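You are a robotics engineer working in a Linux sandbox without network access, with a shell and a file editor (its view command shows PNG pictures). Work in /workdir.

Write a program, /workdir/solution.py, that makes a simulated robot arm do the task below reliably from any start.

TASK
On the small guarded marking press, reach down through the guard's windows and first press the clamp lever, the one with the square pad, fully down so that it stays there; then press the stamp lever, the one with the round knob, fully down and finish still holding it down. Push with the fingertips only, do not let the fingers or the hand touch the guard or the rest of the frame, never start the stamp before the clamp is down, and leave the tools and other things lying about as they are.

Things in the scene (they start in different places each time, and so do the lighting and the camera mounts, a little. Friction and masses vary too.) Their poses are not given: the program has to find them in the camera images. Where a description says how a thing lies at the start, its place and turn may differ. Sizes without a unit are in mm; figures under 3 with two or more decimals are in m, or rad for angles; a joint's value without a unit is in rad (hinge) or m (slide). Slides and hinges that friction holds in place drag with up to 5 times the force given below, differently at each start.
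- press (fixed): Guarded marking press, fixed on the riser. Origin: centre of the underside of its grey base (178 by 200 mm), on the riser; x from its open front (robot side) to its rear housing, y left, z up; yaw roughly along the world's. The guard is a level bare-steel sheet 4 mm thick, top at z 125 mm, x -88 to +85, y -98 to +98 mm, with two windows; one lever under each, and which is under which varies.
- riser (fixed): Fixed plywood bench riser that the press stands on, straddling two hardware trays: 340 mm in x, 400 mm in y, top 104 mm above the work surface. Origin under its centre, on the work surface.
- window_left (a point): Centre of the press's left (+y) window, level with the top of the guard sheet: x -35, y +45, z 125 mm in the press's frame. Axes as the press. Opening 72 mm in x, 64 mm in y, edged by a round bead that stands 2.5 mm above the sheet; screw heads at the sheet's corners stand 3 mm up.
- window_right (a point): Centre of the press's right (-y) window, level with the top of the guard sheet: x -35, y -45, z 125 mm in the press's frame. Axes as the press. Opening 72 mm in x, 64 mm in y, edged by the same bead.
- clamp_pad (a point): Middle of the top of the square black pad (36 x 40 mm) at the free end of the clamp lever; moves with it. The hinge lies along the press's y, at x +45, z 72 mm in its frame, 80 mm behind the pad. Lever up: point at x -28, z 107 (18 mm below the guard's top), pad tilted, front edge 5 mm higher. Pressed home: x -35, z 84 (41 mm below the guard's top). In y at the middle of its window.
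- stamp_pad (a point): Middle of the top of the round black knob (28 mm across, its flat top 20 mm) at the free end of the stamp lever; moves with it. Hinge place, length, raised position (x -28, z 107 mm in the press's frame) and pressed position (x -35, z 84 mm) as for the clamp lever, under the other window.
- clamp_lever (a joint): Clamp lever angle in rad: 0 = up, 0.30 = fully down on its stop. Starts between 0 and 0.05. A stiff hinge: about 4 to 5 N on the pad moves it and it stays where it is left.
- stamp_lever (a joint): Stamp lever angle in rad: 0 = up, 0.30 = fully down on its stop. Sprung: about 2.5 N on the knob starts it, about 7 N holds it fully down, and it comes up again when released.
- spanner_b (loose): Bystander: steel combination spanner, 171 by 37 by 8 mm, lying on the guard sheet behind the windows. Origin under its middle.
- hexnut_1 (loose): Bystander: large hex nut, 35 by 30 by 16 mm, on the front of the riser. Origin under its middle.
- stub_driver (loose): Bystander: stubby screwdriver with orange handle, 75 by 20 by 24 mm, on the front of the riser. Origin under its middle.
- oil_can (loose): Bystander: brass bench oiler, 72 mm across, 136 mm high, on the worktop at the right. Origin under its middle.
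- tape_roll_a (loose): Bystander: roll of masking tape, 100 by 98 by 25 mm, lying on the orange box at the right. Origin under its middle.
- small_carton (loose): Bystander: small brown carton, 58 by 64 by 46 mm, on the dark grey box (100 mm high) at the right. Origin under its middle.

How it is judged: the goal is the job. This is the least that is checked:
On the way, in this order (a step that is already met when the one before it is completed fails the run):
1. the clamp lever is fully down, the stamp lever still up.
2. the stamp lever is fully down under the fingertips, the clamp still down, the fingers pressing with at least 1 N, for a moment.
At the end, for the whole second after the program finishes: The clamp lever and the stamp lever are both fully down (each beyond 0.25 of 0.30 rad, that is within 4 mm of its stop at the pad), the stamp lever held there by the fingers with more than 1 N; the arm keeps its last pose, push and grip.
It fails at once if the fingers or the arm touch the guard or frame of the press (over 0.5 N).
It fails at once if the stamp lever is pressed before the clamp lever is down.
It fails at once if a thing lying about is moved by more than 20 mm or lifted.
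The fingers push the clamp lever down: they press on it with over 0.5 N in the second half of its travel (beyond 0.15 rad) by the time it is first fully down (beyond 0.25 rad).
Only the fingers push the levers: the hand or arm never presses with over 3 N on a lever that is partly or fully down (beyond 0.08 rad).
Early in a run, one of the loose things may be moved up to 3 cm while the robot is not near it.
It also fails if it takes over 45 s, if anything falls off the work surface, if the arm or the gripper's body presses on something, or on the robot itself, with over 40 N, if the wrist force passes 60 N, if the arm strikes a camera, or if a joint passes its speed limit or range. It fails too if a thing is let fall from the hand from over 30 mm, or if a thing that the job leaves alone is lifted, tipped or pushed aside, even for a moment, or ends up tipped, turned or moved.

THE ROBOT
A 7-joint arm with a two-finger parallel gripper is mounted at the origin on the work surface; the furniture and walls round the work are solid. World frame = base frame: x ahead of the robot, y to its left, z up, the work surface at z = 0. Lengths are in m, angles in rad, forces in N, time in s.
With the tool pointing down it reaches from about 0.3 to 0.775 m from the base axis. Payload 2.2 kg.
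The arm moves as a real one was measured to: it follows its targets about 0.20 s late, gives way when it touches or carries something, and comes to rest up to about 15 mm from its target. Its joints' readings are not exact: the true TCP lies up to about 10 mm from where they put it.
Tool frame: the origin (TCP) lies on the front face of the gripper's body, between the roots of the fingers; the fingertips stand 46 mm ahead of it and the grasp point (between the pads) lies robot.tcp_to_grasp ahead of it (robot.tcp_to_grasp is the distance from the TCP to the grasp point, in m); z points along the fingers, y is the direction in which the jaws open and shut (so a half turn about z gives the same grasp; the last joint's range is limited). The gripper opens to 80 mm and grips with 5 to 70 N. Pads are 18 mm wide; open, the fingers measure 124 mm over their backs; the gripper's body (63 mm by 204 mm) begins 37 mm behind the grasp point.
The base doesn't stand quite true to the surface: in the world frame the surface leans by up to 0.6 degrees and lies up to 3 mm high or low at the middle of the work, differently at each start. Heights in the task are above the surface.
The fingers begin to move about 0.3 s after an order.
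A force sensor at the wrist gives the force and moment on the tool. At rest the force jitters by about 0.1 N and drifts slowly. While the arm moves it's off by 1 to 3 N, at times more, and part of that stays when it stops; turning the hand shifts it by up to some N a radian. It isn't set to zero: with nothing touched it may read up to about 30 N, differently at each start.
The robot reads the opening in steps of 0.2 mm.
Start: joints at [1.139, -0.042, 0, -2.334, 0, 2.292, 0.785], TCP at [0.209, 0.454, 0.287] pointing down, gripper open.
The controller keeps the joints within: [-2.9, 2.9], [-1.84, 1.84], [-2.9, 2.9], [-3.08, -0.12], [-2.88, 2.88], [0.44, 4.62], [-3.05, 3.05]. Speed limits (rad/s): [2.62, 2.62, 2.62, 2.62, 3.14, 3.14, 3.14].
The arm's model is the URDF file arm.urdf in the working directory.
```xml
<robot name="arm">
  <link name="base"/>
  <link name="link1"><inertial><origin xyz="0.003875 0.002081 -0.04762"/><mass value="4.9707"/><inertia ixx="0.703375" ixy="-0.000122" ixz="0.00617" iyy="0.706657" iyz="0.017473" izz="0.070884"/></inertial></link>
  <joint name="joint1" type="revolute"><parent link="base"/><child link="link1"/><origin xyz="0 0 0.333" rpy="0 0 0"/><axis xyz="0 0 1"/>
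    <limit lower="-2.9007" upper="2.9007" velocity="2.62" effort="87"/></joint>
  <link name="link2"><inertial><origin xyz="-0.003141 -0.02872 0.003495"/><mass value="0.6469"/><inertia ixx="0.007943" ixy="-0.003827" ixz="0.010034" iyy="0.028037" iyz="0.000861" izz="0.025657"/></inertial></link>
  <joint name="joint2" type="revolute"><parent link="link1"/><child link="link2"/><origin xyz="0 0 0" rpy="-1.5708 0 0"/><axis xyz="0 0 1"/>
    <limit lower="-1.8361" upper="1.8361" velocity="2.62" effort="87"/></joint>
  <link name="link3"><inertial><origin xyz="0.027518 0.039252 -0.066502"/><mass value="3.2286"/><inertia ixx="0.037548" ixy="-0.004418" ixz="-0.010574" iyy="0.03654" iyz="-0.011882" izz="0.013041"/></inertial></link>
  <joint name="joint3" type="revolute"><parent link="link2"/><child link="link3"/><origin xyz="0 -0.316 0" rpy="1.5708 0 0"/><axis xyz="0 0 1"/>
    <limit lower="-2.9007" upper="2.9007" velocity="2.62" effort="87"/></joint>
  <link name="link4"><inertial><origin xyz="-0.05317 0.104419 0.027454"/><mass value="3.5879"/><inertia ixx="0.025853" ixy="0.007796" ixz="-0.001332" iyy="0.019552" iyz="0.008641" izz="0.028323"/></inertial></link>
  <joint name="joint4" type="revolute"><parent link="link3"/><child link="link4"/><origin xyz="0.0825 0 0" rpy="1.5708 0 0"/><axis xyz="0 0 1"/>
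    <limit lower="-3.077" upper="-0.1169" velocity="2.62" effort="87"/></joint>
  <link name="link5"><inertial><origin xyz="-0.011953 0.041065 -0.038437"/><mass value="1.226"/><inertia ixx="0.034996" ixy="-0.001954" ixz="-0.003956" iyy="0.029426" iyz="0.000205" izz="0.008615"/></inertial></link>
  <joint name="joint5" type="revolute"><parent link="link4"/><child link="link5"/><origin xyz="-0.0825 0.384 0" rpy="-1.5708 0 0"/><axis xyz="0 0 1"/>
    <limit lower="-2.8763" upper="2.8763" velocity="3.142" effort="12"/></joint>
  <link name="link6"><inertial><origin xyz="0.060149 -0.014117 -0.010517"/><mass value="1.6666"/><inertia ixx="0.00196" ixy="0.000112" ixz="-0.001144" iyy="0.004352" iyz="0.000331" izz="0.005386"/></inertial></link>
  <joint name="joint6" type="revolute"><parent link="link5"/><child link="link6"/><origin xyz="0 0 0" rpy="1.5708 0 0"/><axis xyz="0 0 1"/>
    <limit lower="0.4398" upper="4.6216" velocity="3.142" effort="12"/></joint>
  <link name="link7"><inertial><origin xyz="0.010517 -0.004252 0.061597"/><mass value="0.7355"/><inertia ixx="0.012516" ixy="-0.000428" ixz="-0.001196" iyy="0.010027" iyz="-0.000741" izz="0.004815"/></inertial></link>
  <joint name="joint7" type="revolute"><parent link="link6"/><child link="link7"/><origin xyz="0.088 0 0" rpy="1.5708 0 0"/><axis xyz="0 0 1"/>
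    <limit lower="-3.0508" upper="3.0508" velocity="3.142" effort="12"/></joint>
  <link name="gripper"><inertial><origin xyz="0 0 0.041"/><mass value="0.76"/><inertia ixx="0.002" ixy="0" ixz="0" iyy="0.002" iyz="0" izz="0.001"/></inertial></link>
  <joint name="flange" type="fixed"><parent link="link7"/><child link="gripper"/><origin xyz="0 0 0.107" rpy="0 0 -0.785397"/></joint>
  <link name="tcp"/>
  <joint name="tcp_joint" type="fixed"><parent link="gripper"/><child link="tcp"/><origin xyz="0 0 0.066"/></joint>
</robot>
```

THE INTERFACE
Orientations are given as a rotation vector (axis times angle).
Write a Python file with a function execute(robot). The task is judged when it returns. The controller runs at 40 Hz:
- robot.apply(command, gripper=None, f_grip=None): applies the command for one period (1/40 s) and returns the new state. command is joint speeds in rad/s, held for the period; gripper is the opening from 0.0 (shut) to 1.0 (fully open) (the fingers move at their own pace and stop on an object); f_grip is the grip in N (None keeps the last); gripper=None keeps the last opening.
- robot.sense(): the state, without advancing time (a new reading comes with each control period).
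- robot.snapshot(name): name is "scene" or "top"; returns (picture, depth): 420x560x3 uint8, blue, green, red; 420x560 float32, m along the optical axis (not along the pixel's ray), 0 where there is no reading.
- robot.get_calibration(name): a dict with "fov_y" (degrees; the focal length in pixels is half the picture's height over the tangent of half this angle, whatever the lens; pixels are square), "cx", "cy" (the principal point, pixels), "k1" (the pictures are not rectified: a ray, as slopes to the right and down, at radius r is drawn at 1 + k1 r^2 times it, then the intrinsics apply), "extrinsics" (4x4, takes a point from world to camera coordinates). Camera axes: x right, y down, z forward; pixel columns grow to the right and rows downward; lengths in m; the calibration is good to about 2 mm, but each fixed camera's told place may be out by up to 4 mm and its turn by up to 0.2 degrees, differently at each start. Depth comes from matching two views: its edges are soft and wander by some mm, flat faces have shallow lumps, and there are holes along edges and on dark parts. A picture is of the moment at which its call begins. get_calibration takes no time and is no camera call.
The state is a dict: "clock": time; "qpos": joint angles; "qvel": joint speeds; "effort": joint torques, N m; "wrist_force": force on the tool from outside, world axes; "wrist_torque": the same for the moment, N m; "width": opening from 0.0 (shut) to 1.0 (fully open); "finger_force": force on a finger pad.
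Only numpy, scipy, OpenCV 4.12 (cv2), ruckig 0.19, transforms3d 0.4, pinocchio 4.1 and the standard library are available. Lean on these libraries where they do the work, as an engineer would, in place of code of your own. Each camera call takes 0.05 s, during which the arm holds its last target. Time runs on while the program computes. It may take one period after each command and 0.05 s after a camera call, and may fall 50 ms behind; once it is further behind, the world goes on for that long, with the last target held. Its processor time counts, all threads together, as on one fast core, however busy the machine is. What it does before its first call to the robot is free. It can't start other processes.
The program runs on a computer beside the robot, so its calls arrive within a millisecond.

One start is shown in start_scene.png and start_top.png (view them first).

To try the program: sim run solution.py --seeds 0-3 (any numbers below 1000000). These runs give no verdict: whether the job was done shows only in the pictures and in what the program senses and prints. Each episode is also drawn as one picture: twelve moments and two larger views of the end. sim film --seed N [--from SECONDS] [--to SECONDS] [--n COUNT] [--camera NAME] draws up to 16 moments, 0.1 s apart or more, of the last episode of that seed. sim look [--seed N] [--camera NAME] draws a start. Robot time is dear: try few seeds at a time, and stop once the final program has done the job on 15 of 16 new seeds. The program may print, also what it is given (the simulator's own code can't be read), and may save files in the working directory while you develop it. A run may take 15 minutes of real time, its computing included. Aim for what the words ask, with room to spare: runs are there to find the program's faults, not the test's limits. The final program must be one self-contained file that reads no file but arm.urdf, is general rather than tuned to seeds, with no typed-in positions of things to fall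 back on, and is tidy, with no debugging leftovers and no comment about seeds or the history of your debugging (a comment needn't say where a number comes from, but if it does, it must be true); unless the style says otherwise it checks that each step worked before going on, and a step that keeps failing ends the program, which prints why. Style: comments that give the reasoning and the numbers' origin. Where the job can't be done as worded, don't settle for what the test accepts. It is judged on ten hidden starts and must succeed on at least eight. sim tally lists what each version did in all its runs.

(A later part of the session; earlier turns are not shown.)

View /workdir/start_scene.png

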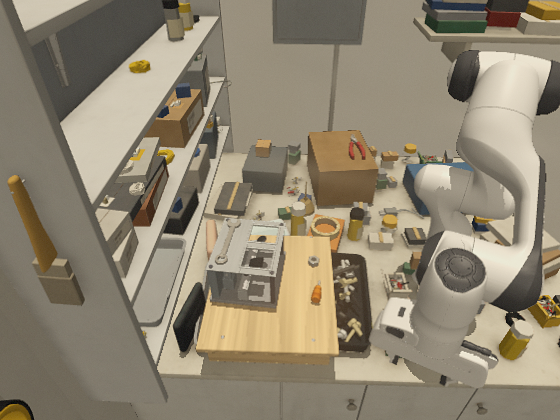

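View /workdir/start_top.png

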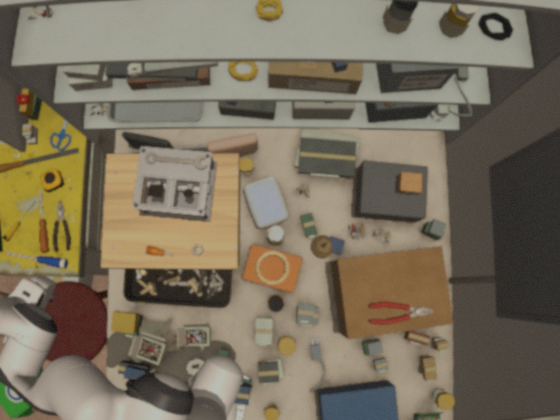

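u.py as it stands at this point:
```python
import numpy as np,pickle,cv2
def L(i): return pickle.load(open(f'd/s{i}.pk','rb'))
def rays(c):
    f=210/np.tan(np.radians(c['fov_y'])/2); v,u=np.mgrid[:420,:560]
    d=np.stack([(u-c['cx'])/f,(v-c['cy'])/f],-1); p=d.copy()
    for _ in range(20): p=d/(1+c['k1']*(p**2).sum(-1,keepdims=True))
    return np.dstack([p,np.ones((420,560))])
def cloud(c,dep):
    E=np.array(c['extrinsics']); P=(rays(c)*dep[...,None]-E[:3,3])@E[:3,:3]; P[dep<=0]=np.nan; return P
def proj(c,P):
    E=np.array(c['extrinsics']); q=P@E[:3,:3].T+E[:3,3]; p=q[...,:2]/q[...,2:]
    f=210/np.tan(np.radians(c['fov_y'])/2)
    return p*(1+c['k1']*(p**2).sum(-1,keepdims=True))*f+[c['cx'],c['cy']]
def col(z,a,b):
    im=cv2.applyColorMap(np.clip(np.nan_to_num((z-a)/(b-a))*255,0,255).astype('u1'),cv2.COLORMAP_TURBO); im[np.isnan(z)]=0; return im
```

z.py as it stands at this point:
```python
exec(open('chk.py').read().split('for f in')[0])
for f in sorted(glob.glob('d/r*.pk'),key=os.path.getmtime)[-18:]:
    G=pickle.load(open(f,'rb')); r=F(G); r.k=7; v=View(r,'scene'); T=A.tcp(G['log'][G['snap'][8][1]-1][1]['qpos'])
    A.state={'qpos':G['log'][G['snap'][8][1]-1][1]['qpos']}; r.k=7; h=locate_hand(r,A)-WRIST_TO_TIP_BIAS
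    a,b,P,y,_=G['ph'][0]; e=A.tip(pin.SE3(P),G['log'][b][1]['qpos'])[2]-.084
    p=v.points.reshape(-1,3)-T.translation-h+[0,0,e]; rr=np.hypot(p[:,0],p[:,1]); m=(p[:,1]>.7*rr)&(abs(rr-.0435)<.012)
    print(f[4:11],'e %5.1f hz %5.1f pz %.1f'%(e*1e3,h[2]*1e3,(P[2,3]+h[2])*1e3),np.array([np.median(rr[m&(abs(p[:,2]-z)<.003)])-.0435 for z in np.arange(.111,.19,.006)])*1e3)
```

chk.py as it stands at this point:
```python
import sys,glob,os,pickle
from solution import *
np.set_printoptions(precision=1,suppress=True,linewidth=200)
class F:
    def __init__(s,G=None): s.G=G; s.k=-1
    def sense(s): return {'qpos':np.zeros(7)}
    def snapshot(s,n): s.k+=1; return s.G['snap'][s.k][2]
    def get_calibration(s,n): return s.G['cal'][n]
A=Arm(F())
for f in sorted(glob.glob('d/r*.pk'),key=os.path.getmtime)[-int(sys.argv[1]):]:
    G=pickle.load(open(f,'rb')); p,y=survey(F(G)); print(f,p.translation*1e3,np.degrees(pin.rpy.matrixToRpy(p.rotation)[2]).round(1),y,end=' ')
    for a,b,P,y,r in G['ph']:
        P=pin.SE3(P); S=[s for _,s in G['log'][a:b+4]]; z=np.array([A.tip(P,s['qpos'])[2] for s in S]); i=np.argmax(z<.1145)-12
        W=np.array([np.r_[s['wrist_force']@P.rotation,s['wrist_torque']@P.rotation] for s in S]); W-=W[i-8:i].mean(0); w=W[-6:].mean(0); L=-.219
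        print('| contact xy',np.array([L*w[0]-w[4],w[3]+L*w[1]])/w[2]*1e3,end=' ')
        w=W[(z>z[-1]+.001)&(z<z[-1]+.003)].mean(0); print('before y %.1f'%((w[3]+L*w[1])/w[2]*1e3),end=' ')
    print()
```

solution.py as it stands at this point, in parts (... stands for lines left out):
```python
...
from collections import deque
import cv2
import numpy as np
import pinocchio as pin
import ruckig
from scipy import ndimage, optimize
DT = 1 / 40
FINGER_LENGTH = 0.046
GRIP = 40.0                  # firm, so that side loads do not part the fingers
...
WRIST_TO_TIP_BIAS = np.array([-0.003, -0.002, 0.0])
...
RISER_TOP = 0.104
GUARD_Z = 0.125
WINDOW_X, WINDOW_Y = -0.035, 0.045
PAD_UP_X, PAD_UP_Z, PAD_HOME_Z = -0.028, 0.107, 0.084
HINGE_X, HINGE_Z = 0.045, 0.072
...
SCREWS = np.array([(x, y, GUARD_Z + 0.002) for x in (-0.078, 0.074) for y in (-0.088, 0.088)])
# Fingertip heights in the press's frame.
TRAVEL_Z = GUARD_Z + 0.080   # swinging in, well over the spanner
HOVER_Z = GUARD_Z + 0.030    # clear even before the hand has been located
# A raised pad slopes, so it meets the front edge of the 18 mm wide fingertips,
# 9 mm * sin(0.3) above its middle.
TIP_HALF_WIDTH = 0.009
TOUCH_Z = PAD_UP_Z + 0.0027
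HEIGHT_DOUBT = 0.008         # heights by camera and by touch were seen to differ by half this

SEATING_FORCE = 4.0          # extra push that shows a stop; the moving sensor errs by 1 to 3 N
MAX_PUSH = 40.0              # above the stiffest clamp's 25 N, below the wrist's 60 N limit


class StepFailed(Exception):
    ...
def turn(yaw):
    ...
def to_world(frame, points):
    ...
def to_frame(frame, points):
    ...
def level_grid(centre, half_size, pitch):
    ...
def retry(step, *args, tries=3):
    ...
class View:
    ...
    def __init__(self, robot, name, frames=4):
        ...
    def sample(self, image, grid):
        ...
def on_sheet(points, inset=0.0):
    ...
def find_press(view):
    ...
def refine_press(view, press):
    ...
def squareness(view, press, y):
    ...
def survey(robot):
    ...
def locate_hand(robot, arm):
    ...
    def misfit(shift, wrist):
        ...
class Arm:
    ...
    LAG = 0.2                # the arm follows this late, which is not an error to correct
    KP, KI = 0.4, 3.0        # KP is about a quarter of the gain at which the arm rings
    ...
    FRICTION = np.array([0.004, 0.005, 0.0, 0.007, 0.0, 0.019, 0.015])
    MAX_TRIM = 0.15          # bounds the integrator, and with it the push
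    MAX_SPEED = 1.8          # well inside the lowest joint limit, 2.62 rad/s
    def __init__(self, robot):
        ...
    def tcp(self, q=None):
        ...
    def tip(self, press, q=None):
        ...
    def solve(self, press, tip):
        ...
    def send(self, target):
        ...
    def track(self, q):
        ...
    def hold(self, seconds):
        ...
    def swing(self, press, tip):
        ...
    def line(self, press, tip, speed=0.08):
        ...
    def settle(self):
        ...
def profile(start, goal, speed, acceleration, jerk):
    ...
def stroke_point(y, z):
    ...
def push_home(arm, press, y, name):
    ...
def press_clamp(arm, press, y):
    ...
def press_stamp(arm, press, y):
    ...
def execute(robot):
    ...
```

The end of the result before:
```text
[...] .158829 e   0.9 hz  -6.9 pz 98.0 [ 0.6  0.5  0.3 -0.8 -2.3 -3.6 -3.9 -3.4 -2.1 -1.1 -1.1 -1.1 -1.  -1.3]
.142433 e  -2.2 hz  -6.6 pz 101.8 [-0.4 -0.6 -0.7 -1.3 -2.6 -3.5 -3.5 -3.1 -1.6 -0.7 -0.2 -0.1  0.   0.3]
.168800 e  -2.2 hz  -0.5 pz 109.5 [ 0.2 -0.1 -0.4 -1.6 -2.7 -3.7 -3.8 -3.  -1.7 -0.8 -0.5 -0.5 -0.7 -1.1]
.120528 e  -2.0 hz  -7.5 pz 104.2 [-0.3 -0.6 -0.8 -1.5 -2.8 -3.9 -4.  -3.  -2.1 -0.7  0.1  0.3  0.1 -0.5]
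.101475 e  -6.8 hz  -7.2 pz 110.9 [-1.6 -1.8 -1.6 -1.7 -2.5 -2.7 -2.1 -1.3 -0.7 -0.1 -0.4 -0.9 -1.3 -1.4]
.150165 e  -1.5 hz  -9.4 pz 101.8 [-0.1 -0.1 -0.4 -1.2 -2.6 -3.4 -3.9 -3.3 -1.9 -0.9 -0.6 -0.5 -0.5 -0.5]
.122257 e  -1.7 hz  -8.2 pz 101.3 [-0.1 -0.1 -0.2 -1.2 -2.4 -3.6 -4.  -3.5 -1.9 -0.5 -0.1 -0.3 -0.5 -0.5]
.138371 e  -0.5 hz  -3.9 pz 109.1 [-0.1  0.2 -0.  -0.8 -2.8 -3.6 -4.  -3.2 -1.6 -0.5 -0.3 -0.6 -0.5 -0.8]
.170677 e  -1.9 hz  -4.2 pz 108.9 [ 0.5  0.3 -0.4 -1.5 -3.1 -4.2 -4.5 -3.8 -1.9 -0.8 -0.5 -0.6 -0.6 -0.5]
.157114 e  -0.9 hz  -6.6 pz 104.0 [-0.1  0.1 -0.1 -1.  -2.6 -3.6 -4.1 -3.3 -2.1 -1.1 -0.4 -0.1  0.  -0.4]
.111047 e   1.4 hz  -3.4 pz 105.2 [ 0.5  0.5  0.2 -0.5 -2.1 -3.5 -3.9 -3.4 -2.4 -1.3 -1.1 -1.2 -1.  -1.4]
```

```bash
cd /workdir; cat > z.py <<'E'
exec(open('chk.py').read().split('for f in')[0])
from u import col
o=[];E=[]
for f in sorted(glob.glob('d/r*.pk'),key=os.path.getmtime)[-18:]:
    G=pickle.load(open(f,'rb')); r=F(G); v=View(r,'scene'); p=refine_press(v,find_press(v))
    a,b,P,y,_=G['ph'][0]; e=A.tip(pin.SE3(P),G['log'][b][1]['qpos'])[2]-.084
    l=to_frame(p,v.points); m=(abs(l[...,2])<.012)&(np.hypot(l[...,0],l[...,1])<.25)&(abs(l[...,:2]).max(-1)>.11); m=ndimage.binary_erosion(m,iterations=3); Q=l[m]
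    c=np.linalg.lstsq(np.c_[Q[:,:2],np.ones(len(Q))],Q[:,2],rcond=None)[0]
    print(f[4:11],'e %5.1f'%(e*1e3),len(Q),c*1e3,'med %.1f'%(np.median(Q[:,2])*1e3)); E.append((e,c[2],np.median(Q[:,2])))
    if '101475' in f or '154232' in f:
        r.k=7; v2=View(r,'scene'); z=l[...,2]; z=np.where(z>.06,z-.125,z); sl=np.s_[100:380,170:370]
        o.append(cv2.resize(np.hstack([col(z,-.008,.008)[sl],col(v2.points[...,1],.05,.2)[sl],np.dstack([v2.grey[sl].astype('u1')]*3)]),None,fx=2.5,fy=2.5,interpolation=0))
E=np.array(E)*1e3; print(E[:,0].std(),(E[:,0]-E[:,1]).std(),(E[:,0]-E[:,2]).std(),E.mean(0)); cv2.imwrite('v.png',np.vstack(o))
E
python3 z.py
```

View /workdir/v.png

```text
.130341 e   1.4 5429 [4.8 7.6 0.5] med 1.0
.133147 e   0.7 4916 [ 1.3 -3.3 -0.7] med -1.1
.155778 e  -0.3 5491 [-5.1  0.6 -0.3] med -0.5
.154232 e  -3.7 5059 [ 2.3 11.4  0.7] med 1.4
.124756 e  -1.6 5795 [-1.9  1.7  0.1] med 0.3
.144825 e   0.2 6286 [-8.1  1.4 -0.8] med -0.1
.101232 e  -2.0 5476 [-1.   9.7 -0.2] med 0.8
.158829 e   0.9 4529 [ 6.  -6.1  0. ] med -0.3
.142433 e  -2.2 4708 [ 8.3 -2.7  1.2] med 1.5
.168800 e  -2.2 5309 [-7.2 -4.5  1.7] med 1.1
.120528 e  -2.0 6173 [-3.6  8.3  0.5] med 1.6
.101475 e  -6.8 5643 [-4.6 -1.9  1.1] med 1.4
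.150165 e  -1.5 6104 [ 1.  -5.9  0. ] med -0.8
.122257 e  -1.7 5584 [-5.6 -6.4  1. ] med 0.2
.138371 e  -0.5 3877 [ 3.5  5.5 -0.4] med -0.7
.170677 e  -1.9 6017 [7.8 6.3 0.7] med 0.7
.157114 e  -0.9 5687 [ 9.9  7.4 -0.7] med 0.2
.111047 e   1.4 6000 [ 6.7 -7.8  1.3] med -0.2
1.9303190930635816 2.3296222732594476 2.5297115107443 [-1.3  0.3  0.4]
```

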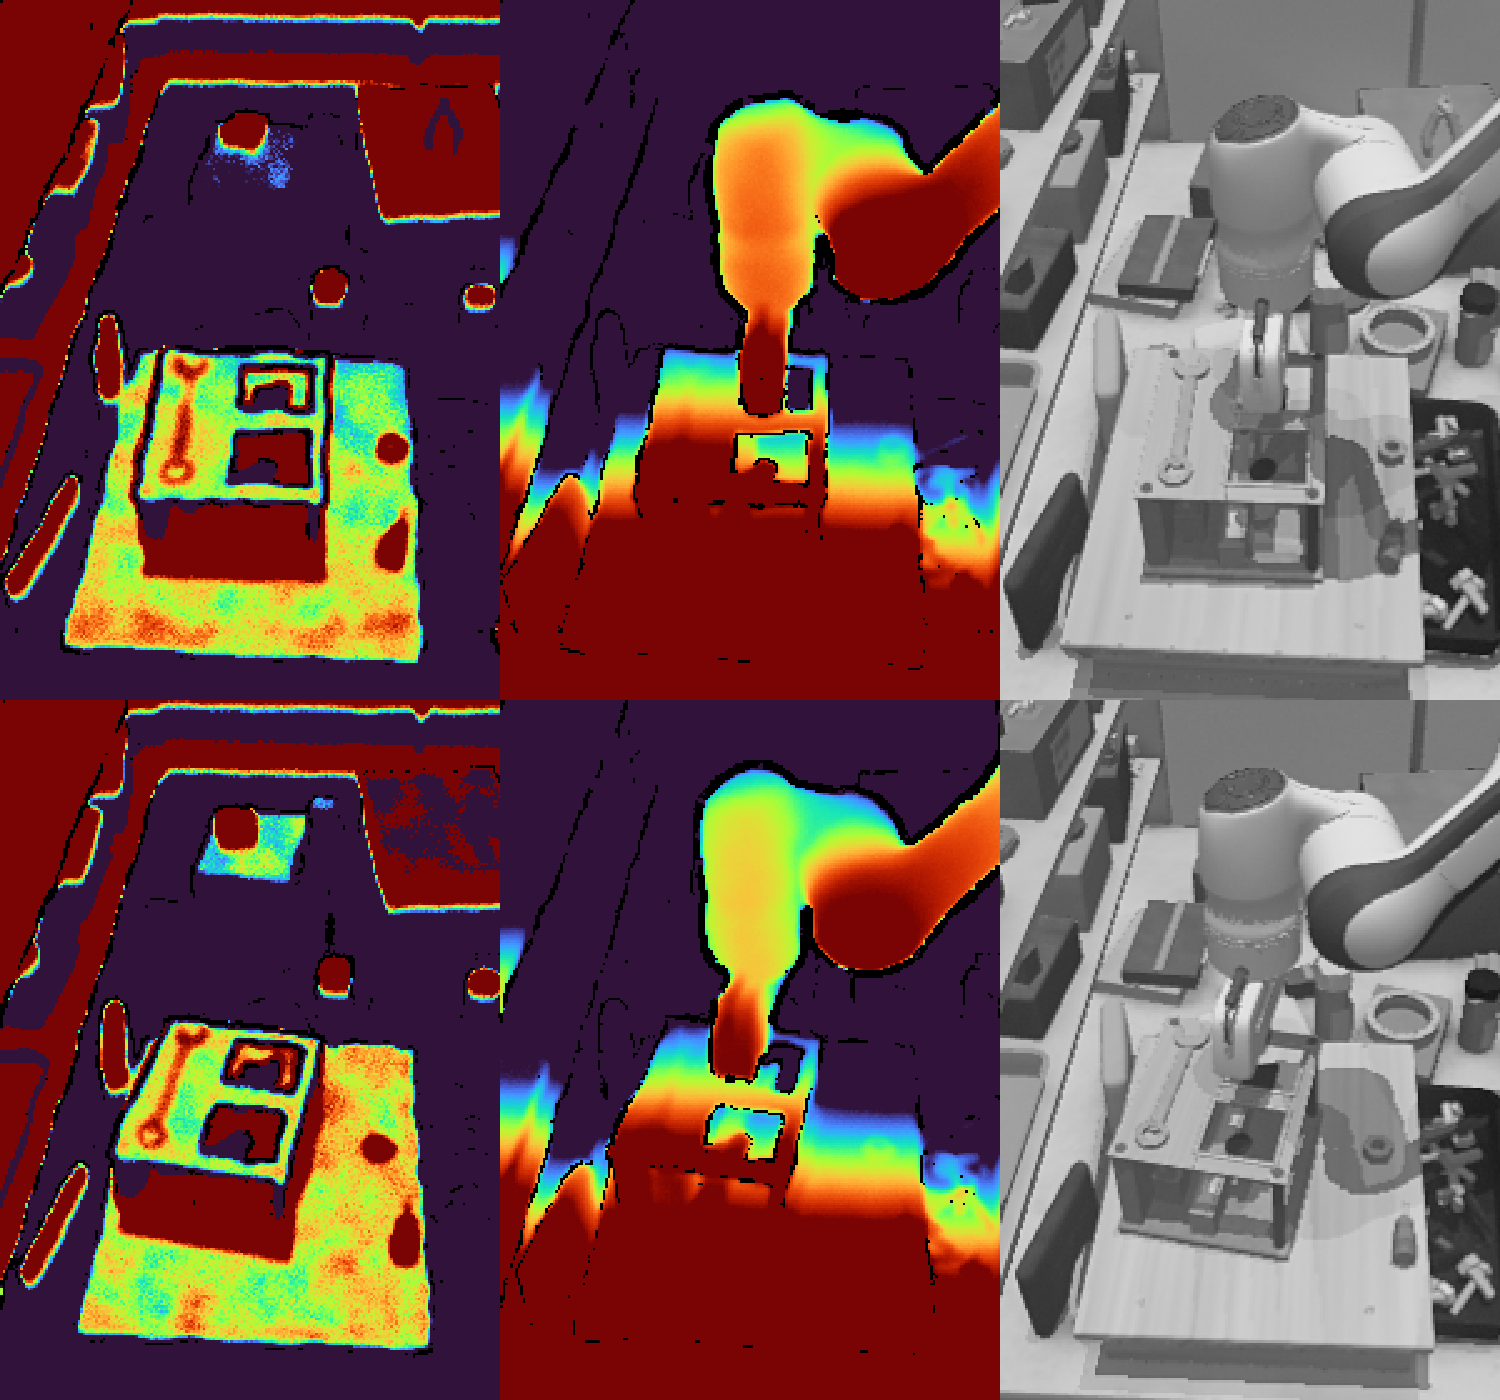

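```bash
cd /workdir; head -7 ed.py > ed4.py; cat >> ed4.py <<'E'
rep('z + 0.147','z + 0.146'); rep('at 147 mm','at 146 mm')
rep('0.008         # heights by camera and by touch were seen to differ by half this','0.010         # five times the measured scatter between heights by camera and by touch')
open('solution.py','w').write(s)
E
python3 ed4.py; cat solution.py tail.py > dbg.py; for s in 200-203 204-207; do sim run dbg.py --seeds $s | grep -v -e drawn -e printed -e key; done; python3 an.py 8; python3 chk.py 8; cat solution.py
```

View /workdir/v.png

```text
seed 200: ran (29.17 s, 0.38 s of it while the program computed)
  peaks (forces smoothed over 0.04 s; joint_speed as a share of its limit): {'wrist_N': 17.85, 'joint_speed': 0.32}
    sq 0.72 sq 0.34 press [479.9 171.9 109.7] -6.7 0.045
    hand [-5.2  0.9  3.7]
    The clamp is down and the stamp is held on its stop with 11.4 N.
seed 201: ran (28.99 s, 0.44 s of it while the program computed)
  peaks (forces smoothed over 0.04 s; joint_speed as a share of its limit): {'wrist_N': 14.72, 'joint_speed': 0.32}
    sq 0.70 sq 0.35 press [494.1 174.5 105.4] -6.0 0.045
    hand [-6.2  0.2  0.4]
    The clamp is down and the stamp is held on its stop with 11.5 N.
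seed 202: ran (28.59 s, 0.47 s of it while the program computed)
  peaks (forces smoothed over 0.04 s; joint_speed as a share of its limit): {'wrist_N': 15.56, 'joint_speed': 0.32}
    sq 0.37 sq 0.78 press [518.3 165.5  99.6] -4.5 -0.045
    hand [-4.8 -0.7 -6.1]
    The clamp is down and the stamp is held on its stop with 11.1 N.
seed 203: ran (29.3 s, 0.38 s of it while the program computed)
  peaks (forces smoothed over 0.04 s; joint_speed as a share of its limit): {'wrist_N': 17.39, 'joint_speed': 0.32}
    sq 0.71 sq 0.35 press [525.9 209.2 105.2] -8.0 0.045
    hand [-1.1 -1.8 -5.1]
    The clamp is down and the stamp is held on its stop with 11.3 N.
4 run
seed 204: ran (29.79 s, 0.37 s of it while the program computed)
  peaks (forces smoothed over 0.04 s; joint_speed as a share of its limit): {'wrist_N': 18.44, 'joint_speed': 0.32}
    sq 0.69 sq 0.37 press [552.3  76.6 100.2] 2.0 0.045
    hand [ -7.   -1.8 -13.1]
    The clamp is down and the stamp is held on its stop with 11.4 N.
seed 205: ran (30.26 s, 0.46 s of it while the program computed)
  peaks (forces smoothed over 0.04 s; joint_speed as a share of its limit): {'wrist_N': 12.01, 'joint_speed': 0.32}
    sq 0.60 sq 0.26 press [500.8 164.4 110.3] -7.8 0.045
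    hand [-3.   1.7 -1.5]
    The clamp is down and the stamp is held on its stop with 11.7 N.
seed 206: ran (28.86 s, 0.46 s of it while the program computed)
  peaks (forces smoothed over 0.04 s; joint_speed as a share of its limit): {'wrist_N': 11.82, 'joint_speed': 0.32}
    sq 0.67 sq 0.90 press [539.8  75.5  96.7] 7.7 -0.045
    hand [-9.9 -1.4 -8. ]
    The clamp is down and the stamp is held on its stop with 11.4 N.
seed 207: ran (31.53 s, 0.41 s of it while the program computed)
  peaks (forces smoothed over 0.04 s; joint_speed as a share of its limit): {'wrist_N': 18.94, 'joint_speed': 0.32}
    sq 0.59 sq 0.93 press [519.7  87.1 112.9] 1.7 -0.045
    hand [-8.   1.1 -5.1]
    The clamp is down and the stamp is held on its stop with 11.0 N.
4 run
d/r0.161374.pk 0 t 12.9 zmin 85.6 zend 85.6 xyerr [0.4 0.6] tilt 0.70 Fmax [ 3.1  2.9 15.6] Fend 13.7  w 0.006
d/r0.161374.pk 1 t 25.3 zmin 84.4 zend 84.4 xyerr [0.4 0.6] tilt 0.22 Fmax [ 2.1  2.  11.2] Fend 11.0 lastsec min 10.7 w 0.006
d/r0.145515.pk 0 t 13.4 zmin 82.7 zend 82.8 xyerr [1.1 1.2] tilt 0.71 Fmax [ 3.   4.8 17.1] Fend 14.9  w 0.006
d/r0.145515.pk 1 t 26.0 zmin 84.2 zend 84.2 xyerr [0.3 0.3] tilt 0.23 Fmax [ 2.5  3.  11.5] Fend 11.4 lastsec min 11.0 w 0.006
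d/r0.164238.pk 0 t 13.3 zmin 87.4 zend 87.5 xyerr [0.9 0.5] tilt 0.74 Fmax [ 4.2  4.6 17.4] Fend 16.1  w 0.006
d/r0.164238.pk 1 t 25.9 zmin 83.8 zend 83.8 xyerr [0.5 0.5] tilt 0.26 Fmax [ 2.5  3.  11.5] Fend 11.4 lastsec min 11.2 w 0.006
d/r0.164476.pk 0 t 13.1 zmin 87.7 zend 87.7 xyerr [1.5 0.7] tilt 0.42 Fmax [ 2.   5.2 13.6] Fend 11.0  w 0.006
d/r0.164476.pk 1 t 25.7 zmin 83.0 zend 83.0 xyerr [0.4 0.4] tilt 0.25 Fmax [ 3.5  2.5 11.9] Fend 11.6 lastsec min 11.5 w 0.006
d/r0.159226.pk 0 t 13.2 zmin 86.1 zend 86.2 xyerr [0.6 0.1] tilt 0.45 Fmax [ 2.4  0.8 11.2] Fend 8.8  w 0.006
d/r0.159226.pk 1 t 25.6 zmin 83.7 zend 83.7 xyerr [0.3 0.2] tilt 0.26 Fmax [ 2.8  2.3 11.7] Fend 11.3 lastsec min 11.2 w 0.006
d/r0.143205.pk 0 t 13.9 zmin 82.6 zend 82.7 xyerr [0.6 0.5] tilt 0.72 Fmax [ 5.2  2.5 17.8] Fend 15.7  w 0.006
d/r0.143205.pk 1 t 26.5 zmin 83.6 zend 83.6 xyerr [0.5 0.3] tilt 0.27 Fmax [ 3.1  1.  11.6] Fend 11.4 lastsec min 11.2 w 0.006
d/r0.119846.pk 0 t 14.1 zmin 81.8 zend 81.8 xyerr [1.2 1.3] tilt 0.43 Fmax [ 3.8  4.8 10.6] Fend 8.3  w 0.006
d/r0.119846.pk 1 t 27.0 zmin 83.4 zend 83.4 xyerr [0.4 0.4] tilt 0.25 Fmax [ 3.1  2.6 11.6] Fend 11.5 lastsec min 11.3 w 0.006
d/r0.124188.pk 0 t 15.7 zmin 77.1 zend 77.2 xyerr [2.5 0.3] tilt 0.69 Fmax [ 6.6  1.4 18. ] Fend 15.5  w 0.006
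d/r0.124188.pk 1 t 28.2 zmin 84.0 zend 84.0 xyerr [0.3 0.2] tilt 0.24 Fmax [ 2.7  2.3 11.1] Fend 10.7 lastsec min 10.7 w 0.006
d/r0.161374.pk [518.3 165.5  99.6] -4.5 -0.045 | contact xy [-0.2 -4.1] before y 0.3 | contact xy [ 1.3 -6.5] before y -5.0 
d/r0.145515.pk [525.9 209.2 105.2] -8.0 0.045 | contact xy [ 1.3 -3.4] before y -6.6 | contact xy [-3.8 -4.9] before y -14.0 
d/r0.164238.pk [479.9 171.9 109.7] -6.7 0.045 | contact xy [2. 3.] before y 8.2 | contact xy [ 3.1 -1.9] before y 0.6 
d/r0.164476.pk [494.1 174.5 105.4] -6.0 0.045 | contact xy [-4.8  5.2] before y 4.3 | contact xy [-1.  -4.4] before y -4.7 
d/r0.159226.pk [539.8  75.5  96.7] 7.7 -0.045 | contact xy [-4.4 -7.4] before y -12.3 | contact xy [-2.8 -8.4] before y -12.5 
d/r0.143205.pk [552.3  76.6 100.2] 2.0 0.045 | contact xy [ 0.3 -3.3] before y -3.2 | contact xy [ 2.2 -4.6] before y -7.4 
d/r0.119846.pk [500.8 164.4 110.3] -7.8 0.045 | contact xy [ 6.  -0.2] before y 6.5 | contact xy [ 0.9 -2.5] before y -8.4 
d/r0.124188.pk [519.7  87.1 112.9] 1.7 -0.045 | contact xy [-2.7 -6.1] before y -5.9 | contact xy [ 0.7 -2.7] before y -1.4 
"""Work the guarded marking press: clamp lever down, then hold the stamp down.

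The shut fingers are 44 mm over their backs in a 64 mm window, and with a lever
home the gripper's body is only 2.5 mm above the window's bead. Neither the
joint readings nor the camera mounts are that good, so:
- the press and the robot's own wrist are located by the same camera, whose
  errors then cancel;
- a feedback loop round the arm's controller takes out its friction error;
- each stroke ends on the lever's stop as felt by the wrist, not at a height.

Units are m, rad, N and s. Sizes are from the task sheet unless marked.
"""
from collections import deque

import cv2
import numpy as np
import pinocchio as pin
import ruckig
from scipy import ndimage, optimize

DT = 1 / 40
FINGER_LENGTH = 0.046
GRIP = 40.0                  # firm, so that side loads do not part the fingers
# Side-on pictures of the fingertips put them this far (world axes) from where
# the fit to the wrist does.
WRIST_TO_TIP_BIAS = np.array([-0.003, -0.002, 0.0])

# The press, in its own frame.
RISER_TOP = 0.104
GUARD_Z = 0.125
WINDOW_X, WINDOW_Y = -0.035, 0.045
PAD_UP_X, PAD_UP_Z, PAD_HOME_Z = -0.028, 0.107, 0.084
HINGE_X, HINGE_Z = 0.045, 0.072
# Screw heads on the guard, measured in rectified scene pictures.
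SCREWS = np.array([(x, y, GUARD_Z + 0.002) for x in (-0.078, 0.074) for y in (-0.088, 0.088)])

# Fingertip heights in the press's frame.
TRAVEL_Z = GUARD_Z + 0.080   # swinging in, well over the spanner
HOVER_Z = GUARD_Z + 0.030    # clear even before the hand has been located
# A raised pad slopes, so it meets the front edge of the 18 mm wide fingertips,
# 9 mm * sin(0.3) above its middle.
TIP_HALF_WIDTH = 0.009
TOUCH_Z = PAD_UP_Z + 0.0027
HEIGHT_DOUBT = 0.010         # five times the measured scatter between heights by camera and by touch

SEATING_FORCE = 4.0          # extra push that shows a stop; the moving sensor errs by 1 to 3 N
MAX_PUSH = 40.0              # above the stiffest clamp's 25 N, below the wrist's 60 N limit


class StepFailed(Exception):
    """A step did not work and it is not safe to go on."""


def turn(yaw):
    return pin.rpy.rpyToMatrix(0.0, 0.0, yaw)


def to_world(frame, points):
    return np.asarray(points) @ frame.rotation.T + frame.translation


def to_frame(frame, points):
    return (points - frame.translation) @ frame.rotation


def level_grid(centre, half_size, pitch):
    """A square, level grid of 3-D points round a centre."""
    n = round(half_size / pitch)
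    x, y = np.mgrid[-n:n + 1, -n:n + 1] * pitch
    return np.dstack([x, y, np.zeros_like(x)]) + centre


def retry(step, *args, tries=3):
    for _ in range(tries - 1):
        try:
            return step(*args)
        except StepFailed as why:
            print(f"Trying again: {why}")
    return step(*args)


# ---------------------------------------------------------------- seeing

class View:
    """One camera's brightness and world points, averaged over a few frames."""

    def __init__(self, robot, name, frames=4):
        pictures, depths = zip(*(robot.snapshot(name) for _ in range(frames)))
        self.grey = np.mean(pictures, axis=(0, 3), dtype=np.float32)
        readings = np.count_nonzero(depths, axis=0)
        depth = np.sum(depths, axis=0) / np.maximum(readings, 1)
        depth[2 * readings < frames] = np.nan

        cal = robot.get_calibration(name)
        rows, cols = depth.shape
        focal = rows / 2 / np.tan(np.radians(cal["fov_y"]) / 2)
        self.matrix = np.array([[focal, 0, cal["cx"]], [0, focal, cal["cy"]], [0, 0, 1]])
        self.lens = np.array([cal["k1"], 0, 0, 0])
        self.pose = pin.SE3(np.array(cal["extrinsics"])).inverse()
        pixels = np.dstack(np.meshgrid(np.arange(cols), np.arange(rows))).astype(float)
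        slopes = cv2.undistortPoints(pixels.reshape(-1, 1, 2), self.matrix, self.lens)
        rays = np.dstack([slopes.reshape(rows, cols, 2), np.ones((rows, cols))])
        self.points = to_world(self.pose, rays * depth[..., None])

    def sample(self, image, grid):
        """The image's values where a grid of world points is seen."""
        pixels, _ = cv2.projectPoints(to_frame(self.pose, grid).reshape(-1, 3),
                                      np.zeros(3), np.zeros(3), self.matrix, self.lens)
        pixels = pixels.reshape(*grid.shape[:2], 2).astype(np.float32)
        return cv2.remap(image.astype(np.float32), pixels, None, cv2.INTER_LINEAR)


def on_sheet(points, inset=0.0):
    """Which points (press frame) are over the guard's metal, `inset` from any edge."""
    x, y = points[..., 0], np.abs(points[..., 1])
    outline = (x > -0.088 + inset) & (x < 0.085 - inset) & (y < 0.098 - inset)
    window = (abs(x - WINDOW_X) < 0.036 + inset) & (abs(y - WINDOW_Y) < 0.032 + inset)
    return outline & ~window


def find_press(view):
    """The press's frame to a few mm, from the guard's outline in the depth image."""
    height, pitch, half = RISER_TOP + GUARD_Z, 0.003, 0.15
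    reach = level_grid((0.5, 0.0, height), 0.5, pitch)   # the bench ahead of the arm
    seen = view.sample(abs(view.points[..., 2] - height) < 0.016, reach)
    template = level_grid((0, 0, 0), half, pitch)
    matches = []
    for yaw in np.radians(np.arange(-50, 51, 2)):
        shape = on_sheet(template @ turn(yaw)).astype(np.float32)
        _, score, _, (col, row) = cv2.minMaxLoc(
            cv2.matchTemplate(seen, shape, cv2.TM_CCOEFF_NORMED))
        matches.append((score, yaw, row, col))
    score, yaw, row, col = max(matches)
    if score < 0.65:         # a guard in plain view was measured to score about 0.9
        raise StepFailed(f"the guard is not in view (match {score:.2f})")
    press = pin.SE3(turn(yaw), reach[row, col] + (half, half, -GUARD_Z))

    # Height from the bare sheet: off its soft edges and ahead of the spanner.
    local = to_frame(press, view.points)
    above = local[..., 2] - GUARD_Z
    bare = on_sheet(local, 0.007) & (local[..., 0] < 0.03) & (abs(above) < 0.016)
    press.translation[2] += np.median(above[bare])
    return press


def refine_press(view, press):
    """Refit the frame to the dark screw heads; picture edges do not wander as depth's do."""
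    pitch, half = 0.0005, 0.020
    radius = np.linalg.norm(level_grid((0, 0, 0), 0.008, pitch), axis=2)
    head, surround = radius < 0.005, (radius > 0.0065) & (radius < 0.0075)
    # The four heads vote together, so one that is hidden or mimicked does no harm.
    shifts = level_grid((0, 0, 0), 0.009, pitch).reshape(-1, 3)
    yaws = np.radians(np.arange(-4, 4.1, 0.25))
    votes = []
    for screw in SCREWS:
        grid = level_grid(screw, half, pitch)
        patch = np.log(view.sample(view.grey, to_world(press, grid)) + 5)
        # A head is darker than nearly all that surrounds it, unlike a shadow's edge.
        contrast = (ndimage.percentile_filter(patch, 15, footprint=surround)
                    - cv2.filter2D(patch, -1, head / head.sum()))
        cells = (np.array([turn(yaw) @ screw + shifts for yaw in yaws]) - grid[0, 0]) / pitch
        votes.append(ndimage.map_coordinates(np.maximum(contrast, 0),
                                             [cells[..., 0], cells[..., 1]], order=1))
    i, j = ndimage.maximum_position(np.sum(votes, axis=0))
    if sum(vote[i, j] > 0.15 for vote in votes) < 2:
        raise StepFailed("the guard's screws were not found")
    return press * pin.SE3(turn(yaws[i]), shifts[j])


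def squareness(view, press, y):
    """How well a pad-sized rectangle can be filled with black under a window (1 = fully)."""
    pitch = 0.001
    patch = view.sample(view.grey, to_world(press, level_grid((PAD_UP_X, y, PAD_UP_Z), 0.026, pitch)))
    # 28 x 32 mm fits inside the square pad, but its rim lies outside the knob.
    rim = np.ones((29, 33))
    rim[3:-3, 3:-3] = 0
    rim_level = cv2.matchTemplate(patch, (rim / rim.sum()).astype(np.float32), cv2.TM_CCORR).min()
    black_level = cv2.blur(patch, (13, 13)).min()
    return (black_level + 5) / (rim_level + 5)


def survey(robot):
    """The press's frame as the scene camera sees it, and the clamp lever's y in it."""
    scene, top = View(robot, "scene"), View(robot, "top")
    press = refine_press(scene, find_press(scene))
    # Only the top camera sees the whole of both pads.
    press_from_top = find_press(top)
    if np.linalg.norm(press.translation - press_from_top.translation) > 0.03:
        raise StepFailed("the cameras disagree about where the press is")
    left, right = (squareness(top, press_from_top, y) for y in (WINDOW_Y, -WINDOW_Y))
    if abs(left - right) < 0.1:
        raise StepFailed("the square pad cannot be told from the round knob")
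    return press, WINDOW_Y if left > right else -WINDOW_Y


def locate_hand(robot, arm):
    """Where the scene camera sees the hand, less where the joint readings put it.

    The gripper's body hides the fingers, but the round wrist shares their axis.
    It is 43.5 mm in radius from 105 to 190 mm above the TCP, with a waist 4.5 mm
    deep at 146 mm, which gives the height. (The shape was measured in depth
    images, and its height above the fingertips by touching the levers.)
    """
    view = View(robot, "scene")
    tcp = arm.tcp()
    points = to_frame(tcp, view.points).reshape(-1, 3)
    to_camera = to_frame(tcp, view.pose.translation)[:2]
    to_camera /= np.linalg.norm(to_camera)

    def misfit(shift, wrist):
        x, y, z = (wrist - shift).T
        return np.hypot(x, y) - 0.0435 + 0.0045 * np.exp(-((z + 0.146) / 0.015) ** 2)

    shift = np.zeros(3)
    for band in (0.020, 0.008, 0.005):
        x, y, z = (points - shift).T
        # Depth is smeared towards the outline: keep within 55 degrees of face on.
        facing = x * to_camera[0] + y * to_camera[1] > 0.57 * np.hypot(x, y)
        wrist = points[facing & (z < -0.105) & (z > -0.190) & (abs(misfit(shift, points)) < band)]
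        if len(wrist) < 300:
            raise StepFailed("the wrist is not in view")
        fit = optimize.least_squares(misfit, shift, args=(wrist,), loss="soft_l1", f_scale=0.001)
        shift = fit.x
    if np.median(abs(fit.fun)) > 0.002 or np.linalg.norm(shift) > 0.025:
        raise StepFailed("what the camera sees does not fit the wrist")
    return tcp.rotation @ shift + WRIST_TO_TIP_BIAS


# ---------------------------------------------------------------- moving

class Arm:
    """Fingertip motion, with a PI loop on the joint readings round the soft controller."""

    LAG = 0.2                # the arm follows this late, which is not an error to correct
    KP, KI = 0.4, 3.0        # KP is about a quarter of the gain at which the arm rings
    # How far a target must lead before the joint moves: about 80 % of what slow
    # moves showed. Joints 3 and 5 hardly move with the tool pointing down.
    FRICTION = np.array([0.004, 0.005, 0.0, 0.007, 0.0, 0.019, 0.015])
    MAX_TRIM = 0.15          # bounds the integrator, and with it the push
    MAX_SPEED = 1.8          # well inside the lowest joint limit, 2.62 rad/s

    def __init__(self, robot):
        self.model = pin.buildModelFromUrdf("arm.urdf")
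        self.data = self.model.createData()
        self.frame = self.model.getFrameId("tcp")
        self.robot = robot
        self.state = robot.sense()
        self.wanted = np.array(self.state["qpos"])   # where the joints should be
        self.target = self.wanted.copy()             # what the controller has been told
        self.due = deque([self.wanted], maxlen=round(self.LAG / DT))
        self.heading = np.zeros(7)                   # each joint's last direction, -1 to 1
        self.trim = np.zeros(7)

    def tcp(self, q=None):
        pin.framesForwardKinematics(self.model, self.data, self.state["qpos"] if q is None else q)
        return self.data.oMf[self.frame].copy()

    def tip(self, press, q=None):
        return to_frame(press, to_world(self.tcp(q), (0, 0, FINGER_LENGTH)))

    def solve(self, press, tip):
        """Joints that put the fingertips at `tip` (press frame), pointing down.

        The long side of the gripper's body lies along the press's y: along x it
        would come down on the spanner.
        """
        goal = press * pin.SE3(np.diag([1.0, -1.0, -1.0]), np.add(tip, (0, 0, FINGER_LENGTH)))
        q = self.wanted.copy()
        for _ in range(60):
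            now = self.tcp(q)
            error = np.r_[goal.translation - now.translation,
                          pin.log3(goal.rotation @ now.rotation.T)]
            if abs(error).max() < 1e-6:
                return q
            jacobian = pin.computeFrameJacobian(self.model, self.data, q, self.frame,
                                                pin.LOCAL_WORLD_ALIGNED)
            jacobian[:, 2] = 0   # the spare joint stays put, which keeps the elbow up
            q = np.clip(q + np.clip(np.linalg.pinv(jacobian) @ error, -0.3, 0.3),
                        self.model.lowerPositionLimit + 0.1, self.model.upperPositionLimit - 0.1)
        raise StepFailed("the press is out of reach")

    def send(self, target):
        speed = np.clip((target - self.target) / DT, -self.MAX_SPEED, self.MAX_SPEED)
        self.state = self.robot.apply(speed, gripper=0.0, f_grip=GRIP)
        self.target = self.target + speed * DT
        self.due.append(self.wanted)

    def track(self, q):
        """Steer the joints towards q for one period."""
        error = self.due[0] - self.state["qpos"]
        # Only friction-sized errors are integrated, so fast moves do not wind it up.
        self.trim = np.clip(self.trim + self.KI * DT * np.clip(error, -0.015, 0.015),
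                            -self.MAX_TRIM, self.MAX_TRIM)
        self.heading = np.clip(self.heading + (q - self.wanted) / 0.002, -1, 1)
        self.wanted = q
        self.send(q + self.FRICTION * self.heading + self.KP * error + self.trim)

    def hold(self, seconds):
        """Leave the target as it is; returns the mean wrist force reading."""
        readings = []
        for _ in range(round(seconds / DT)):
            self.send(self.target)
            readings.append(self.state["wrist_force"])
        return np.mean(readings, axis=0)

    def swing(self, press, tip):
        """A joint-space move, for open air."""
        for q in profile(self.wanted, self.solve(press, tip), 0.8, 1.5, 6.0):
            self.track(q)

    def line(self, press, tip, speed=0.08):
        for point in profile(self.tip(press, self.wanted), tip, speed, 0.25, 1.5):
            self.track(self.solve(press, point))

    def settle(self):
        """Wait until the hand has been steady over its goal for 0.2 s.

        2.5 mm is a quarter of the fingers' side clearance. Height is left loose,
        as every stroke ends by touch.
        """
        goal, calm = self.tcp(self.wanted), 0
        for _ in range(round(4 / DT)):
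            self.track(self.wanted)
            error = pin.log6(goal.actInv(self.tcp()))
            near = (np.hypot(*error.linear[:2]) < 0.0025 and abs(error.linear[2]) < 0.005
                    and np.linalg.norm(error.angular) < 0.01)
            calm = calm + 1 if near and abs(self.state["qvel"]).max() < 0.03 else 0
            if calm * DT >= 0.2:
                return
        raise StepFailed("the arm does not settle where it is sent")


def profile(start, goal, speed, acceleration, jerk):
    """A straight, jerk-limited move from rest to rest, one point a period."""
    n = len(start)
    move = ruckig.InputParameter(n)
    move.current_position, move.target_position = list(start), list(goal)
    move.max_velocity, move.max_acceleration = [speed] * n, [acceleration] * n
    move.max_jerk = [jerk] * n
    move.synchronization = ruckig.Synchronization.Phase
    path = ruckig.Trajectory(n)
    ruckig.Ruckig(n).calculate(move, path)
    for t in np.arange(DT, path.duration + DT, DT):
        yield np.array(path.at_time(min(t, path.duration))[0])


# ---------------------------------------------------------------- pressing

def stroke_point(y, z):
    """The fingertips' place at height z: they follow the pad's arc so as not to drag on it."""
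    radius = np.hypot(HINGE_X - WINDOW_X + TIP_HALF_WIDTH, PAD_HOME_Z - HINGE_Z)
    rise = np.clip(z, PAD_HOME_Z, TOUCH_Z) - HINGE_Z
    return np.array([HINGE_X - np.sqrt(radius ** 2 - rise ** 2) + TIP_HALF_WIDTH, y, z])


def push_home(arm, press, y, name):
    """Press the lever under the window at y on to its stop.

    Returns the force sensor's zero and the force that moved the lever just before
    the stop. The clamp's drag is not known beforehand (4 to 25 N), so the stop is
    told by the fingers stalling while the force climbs above that sliding force.
    """
    arm.line(press, stroke_point(y, HOVER_Z))
    arm.settle()             # be centred and still before entering the window
    z = TOUCH_Z + HEIGHT_DOUBT
    arm.line(press, stroke_point(y, z), speed=0.04)
    arm.settle()
    zero = arm.hold(0.25)

    heights, forces, give = np.empty(0), np.empty(0), 0.0
    for _ in range(round(12 / DT)):
        height = arm.tip(press)[2]
        drag, _, force = (arm.state["wrist_force"] - zero) @ press.rotation
        heights, forces = np.append(heights, height), np.append(forces, force)
        near_stop = height < PAD_HOME_Z + HEIGHT_DOUBT
        if near_stop:
            sliding = np.median(forces[(heights > height + 0.001) & (heights < height + 0.004)])
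            if sliding < 1.5:    # the fingers have missed the lever
                break
            stalled = np.ptp(heights[-round(0.3 / DT):]) < 0.0005
            if stalled and forces[-4:].mean() > sliding + SEATING_FORCE:
                return zero, sliding
        if force > MAX_PUSH or height < PAD_HOME_Z - HEIGHT_DOUBT:
            break
        # The goal waits for the fingers, so that a stiff lever is loaded gradually
        # and the stop is met slowly.
        speed, lead = (0.005, 0.003) if near_stop else (0.010, 0.006)
        if height - z < lead:
            z -= speed * DT
        # The fingertips stick to the pad; yielding a little along the lever keeps
        # the integrator from building a side load that would make them skid.
        if force > 2.0:
            give = np.clip(give + 0.0004 * drag * DT, -0.0025, 0.0025)
        arm.track(arm.solve(press, stroke_point(y, z) + (give, 0, 0)))
    arm.line(press, stroke_point(y, HOVER_Z), speed=0.02)
    raise StepFailed(f"the {name} lever's stop was not felt ({force:.0f} N on it)")


def press_clamp(arm, press, y):
    """Leave the clamp down; returns the press's frame with its height corrected by touch."""
    zero, _ = push_home(arm, press, y, "clamp")
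    press = press * pin.SE3(np.eye(3), np.array([0, 0, arm.tip(press)[2] - PAD_HOME_Z]))
    # A lever that sprang back would still be pushing on the fingers part way up.
    arm.line(press, stroke_point(y, PAD_HOME_Z + 0.010), speed=0.015)
    arm.settle()
    followed = (arm.hold(0.2) - zero)[2] > 3.5   # more than the sensor keeps from a move
    arm.line(press, stroke_point(y, HOVER_Z), speed=0.05)
    if followed:
        raise StepFailed("the clamp lever did not stay down")
    return press


def press_stamp(arm, press, y):
    """Put the stamp down and stay on it; returns the holding force."""
    zero, spring = push_home(arm, press, y, "stamp")
    # The arm keeps its last target, so that alone must outdo the spring.
    arm.hold(0.5)
    force = (arm.hold(0.5) - zero)[2]
    if force < spring + SEATING_FORCE / 3:
        raise StepFailed(f"the stamp lever is not staying on its stop ({force:.1f} N on it)")
    return force


def execute(robot):
    arm = Arm(robot)
    try:
        seen, clamp_y = retry(survey, robot)

        # Rise without turning, then swing in over the clamp's window.
        here = pin.SE3(arm.tcp().rotation @ np.diag([1.0, -1.0, -1.0]), seen.translation)
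        arm.swing(here, (*arm.tip(here)[:2], TRAVEL_Z))
        arm.swing(seen, stroke_point(clamp_y, TRAVEL_Z))
        arm.line(seen, stroke_point(clamp_y, HOVER_Z))
        arm.settle()

        # The press's frame in the terms of the joint readings.
        press = pin.SE3(seen.rotation, seen.translation - retry(locate_hand, robot, arm))
        press = press_clamp(arm, press, clamp_y)
        force = retry(press_stamp, arm, press, -clamp_y, tries=2)
        print(f"The clamp is down and the stamp is held on its stop with {force:.1f} N.")
    except StepFailed as why:
        print(f"Stopped: {why}")
```

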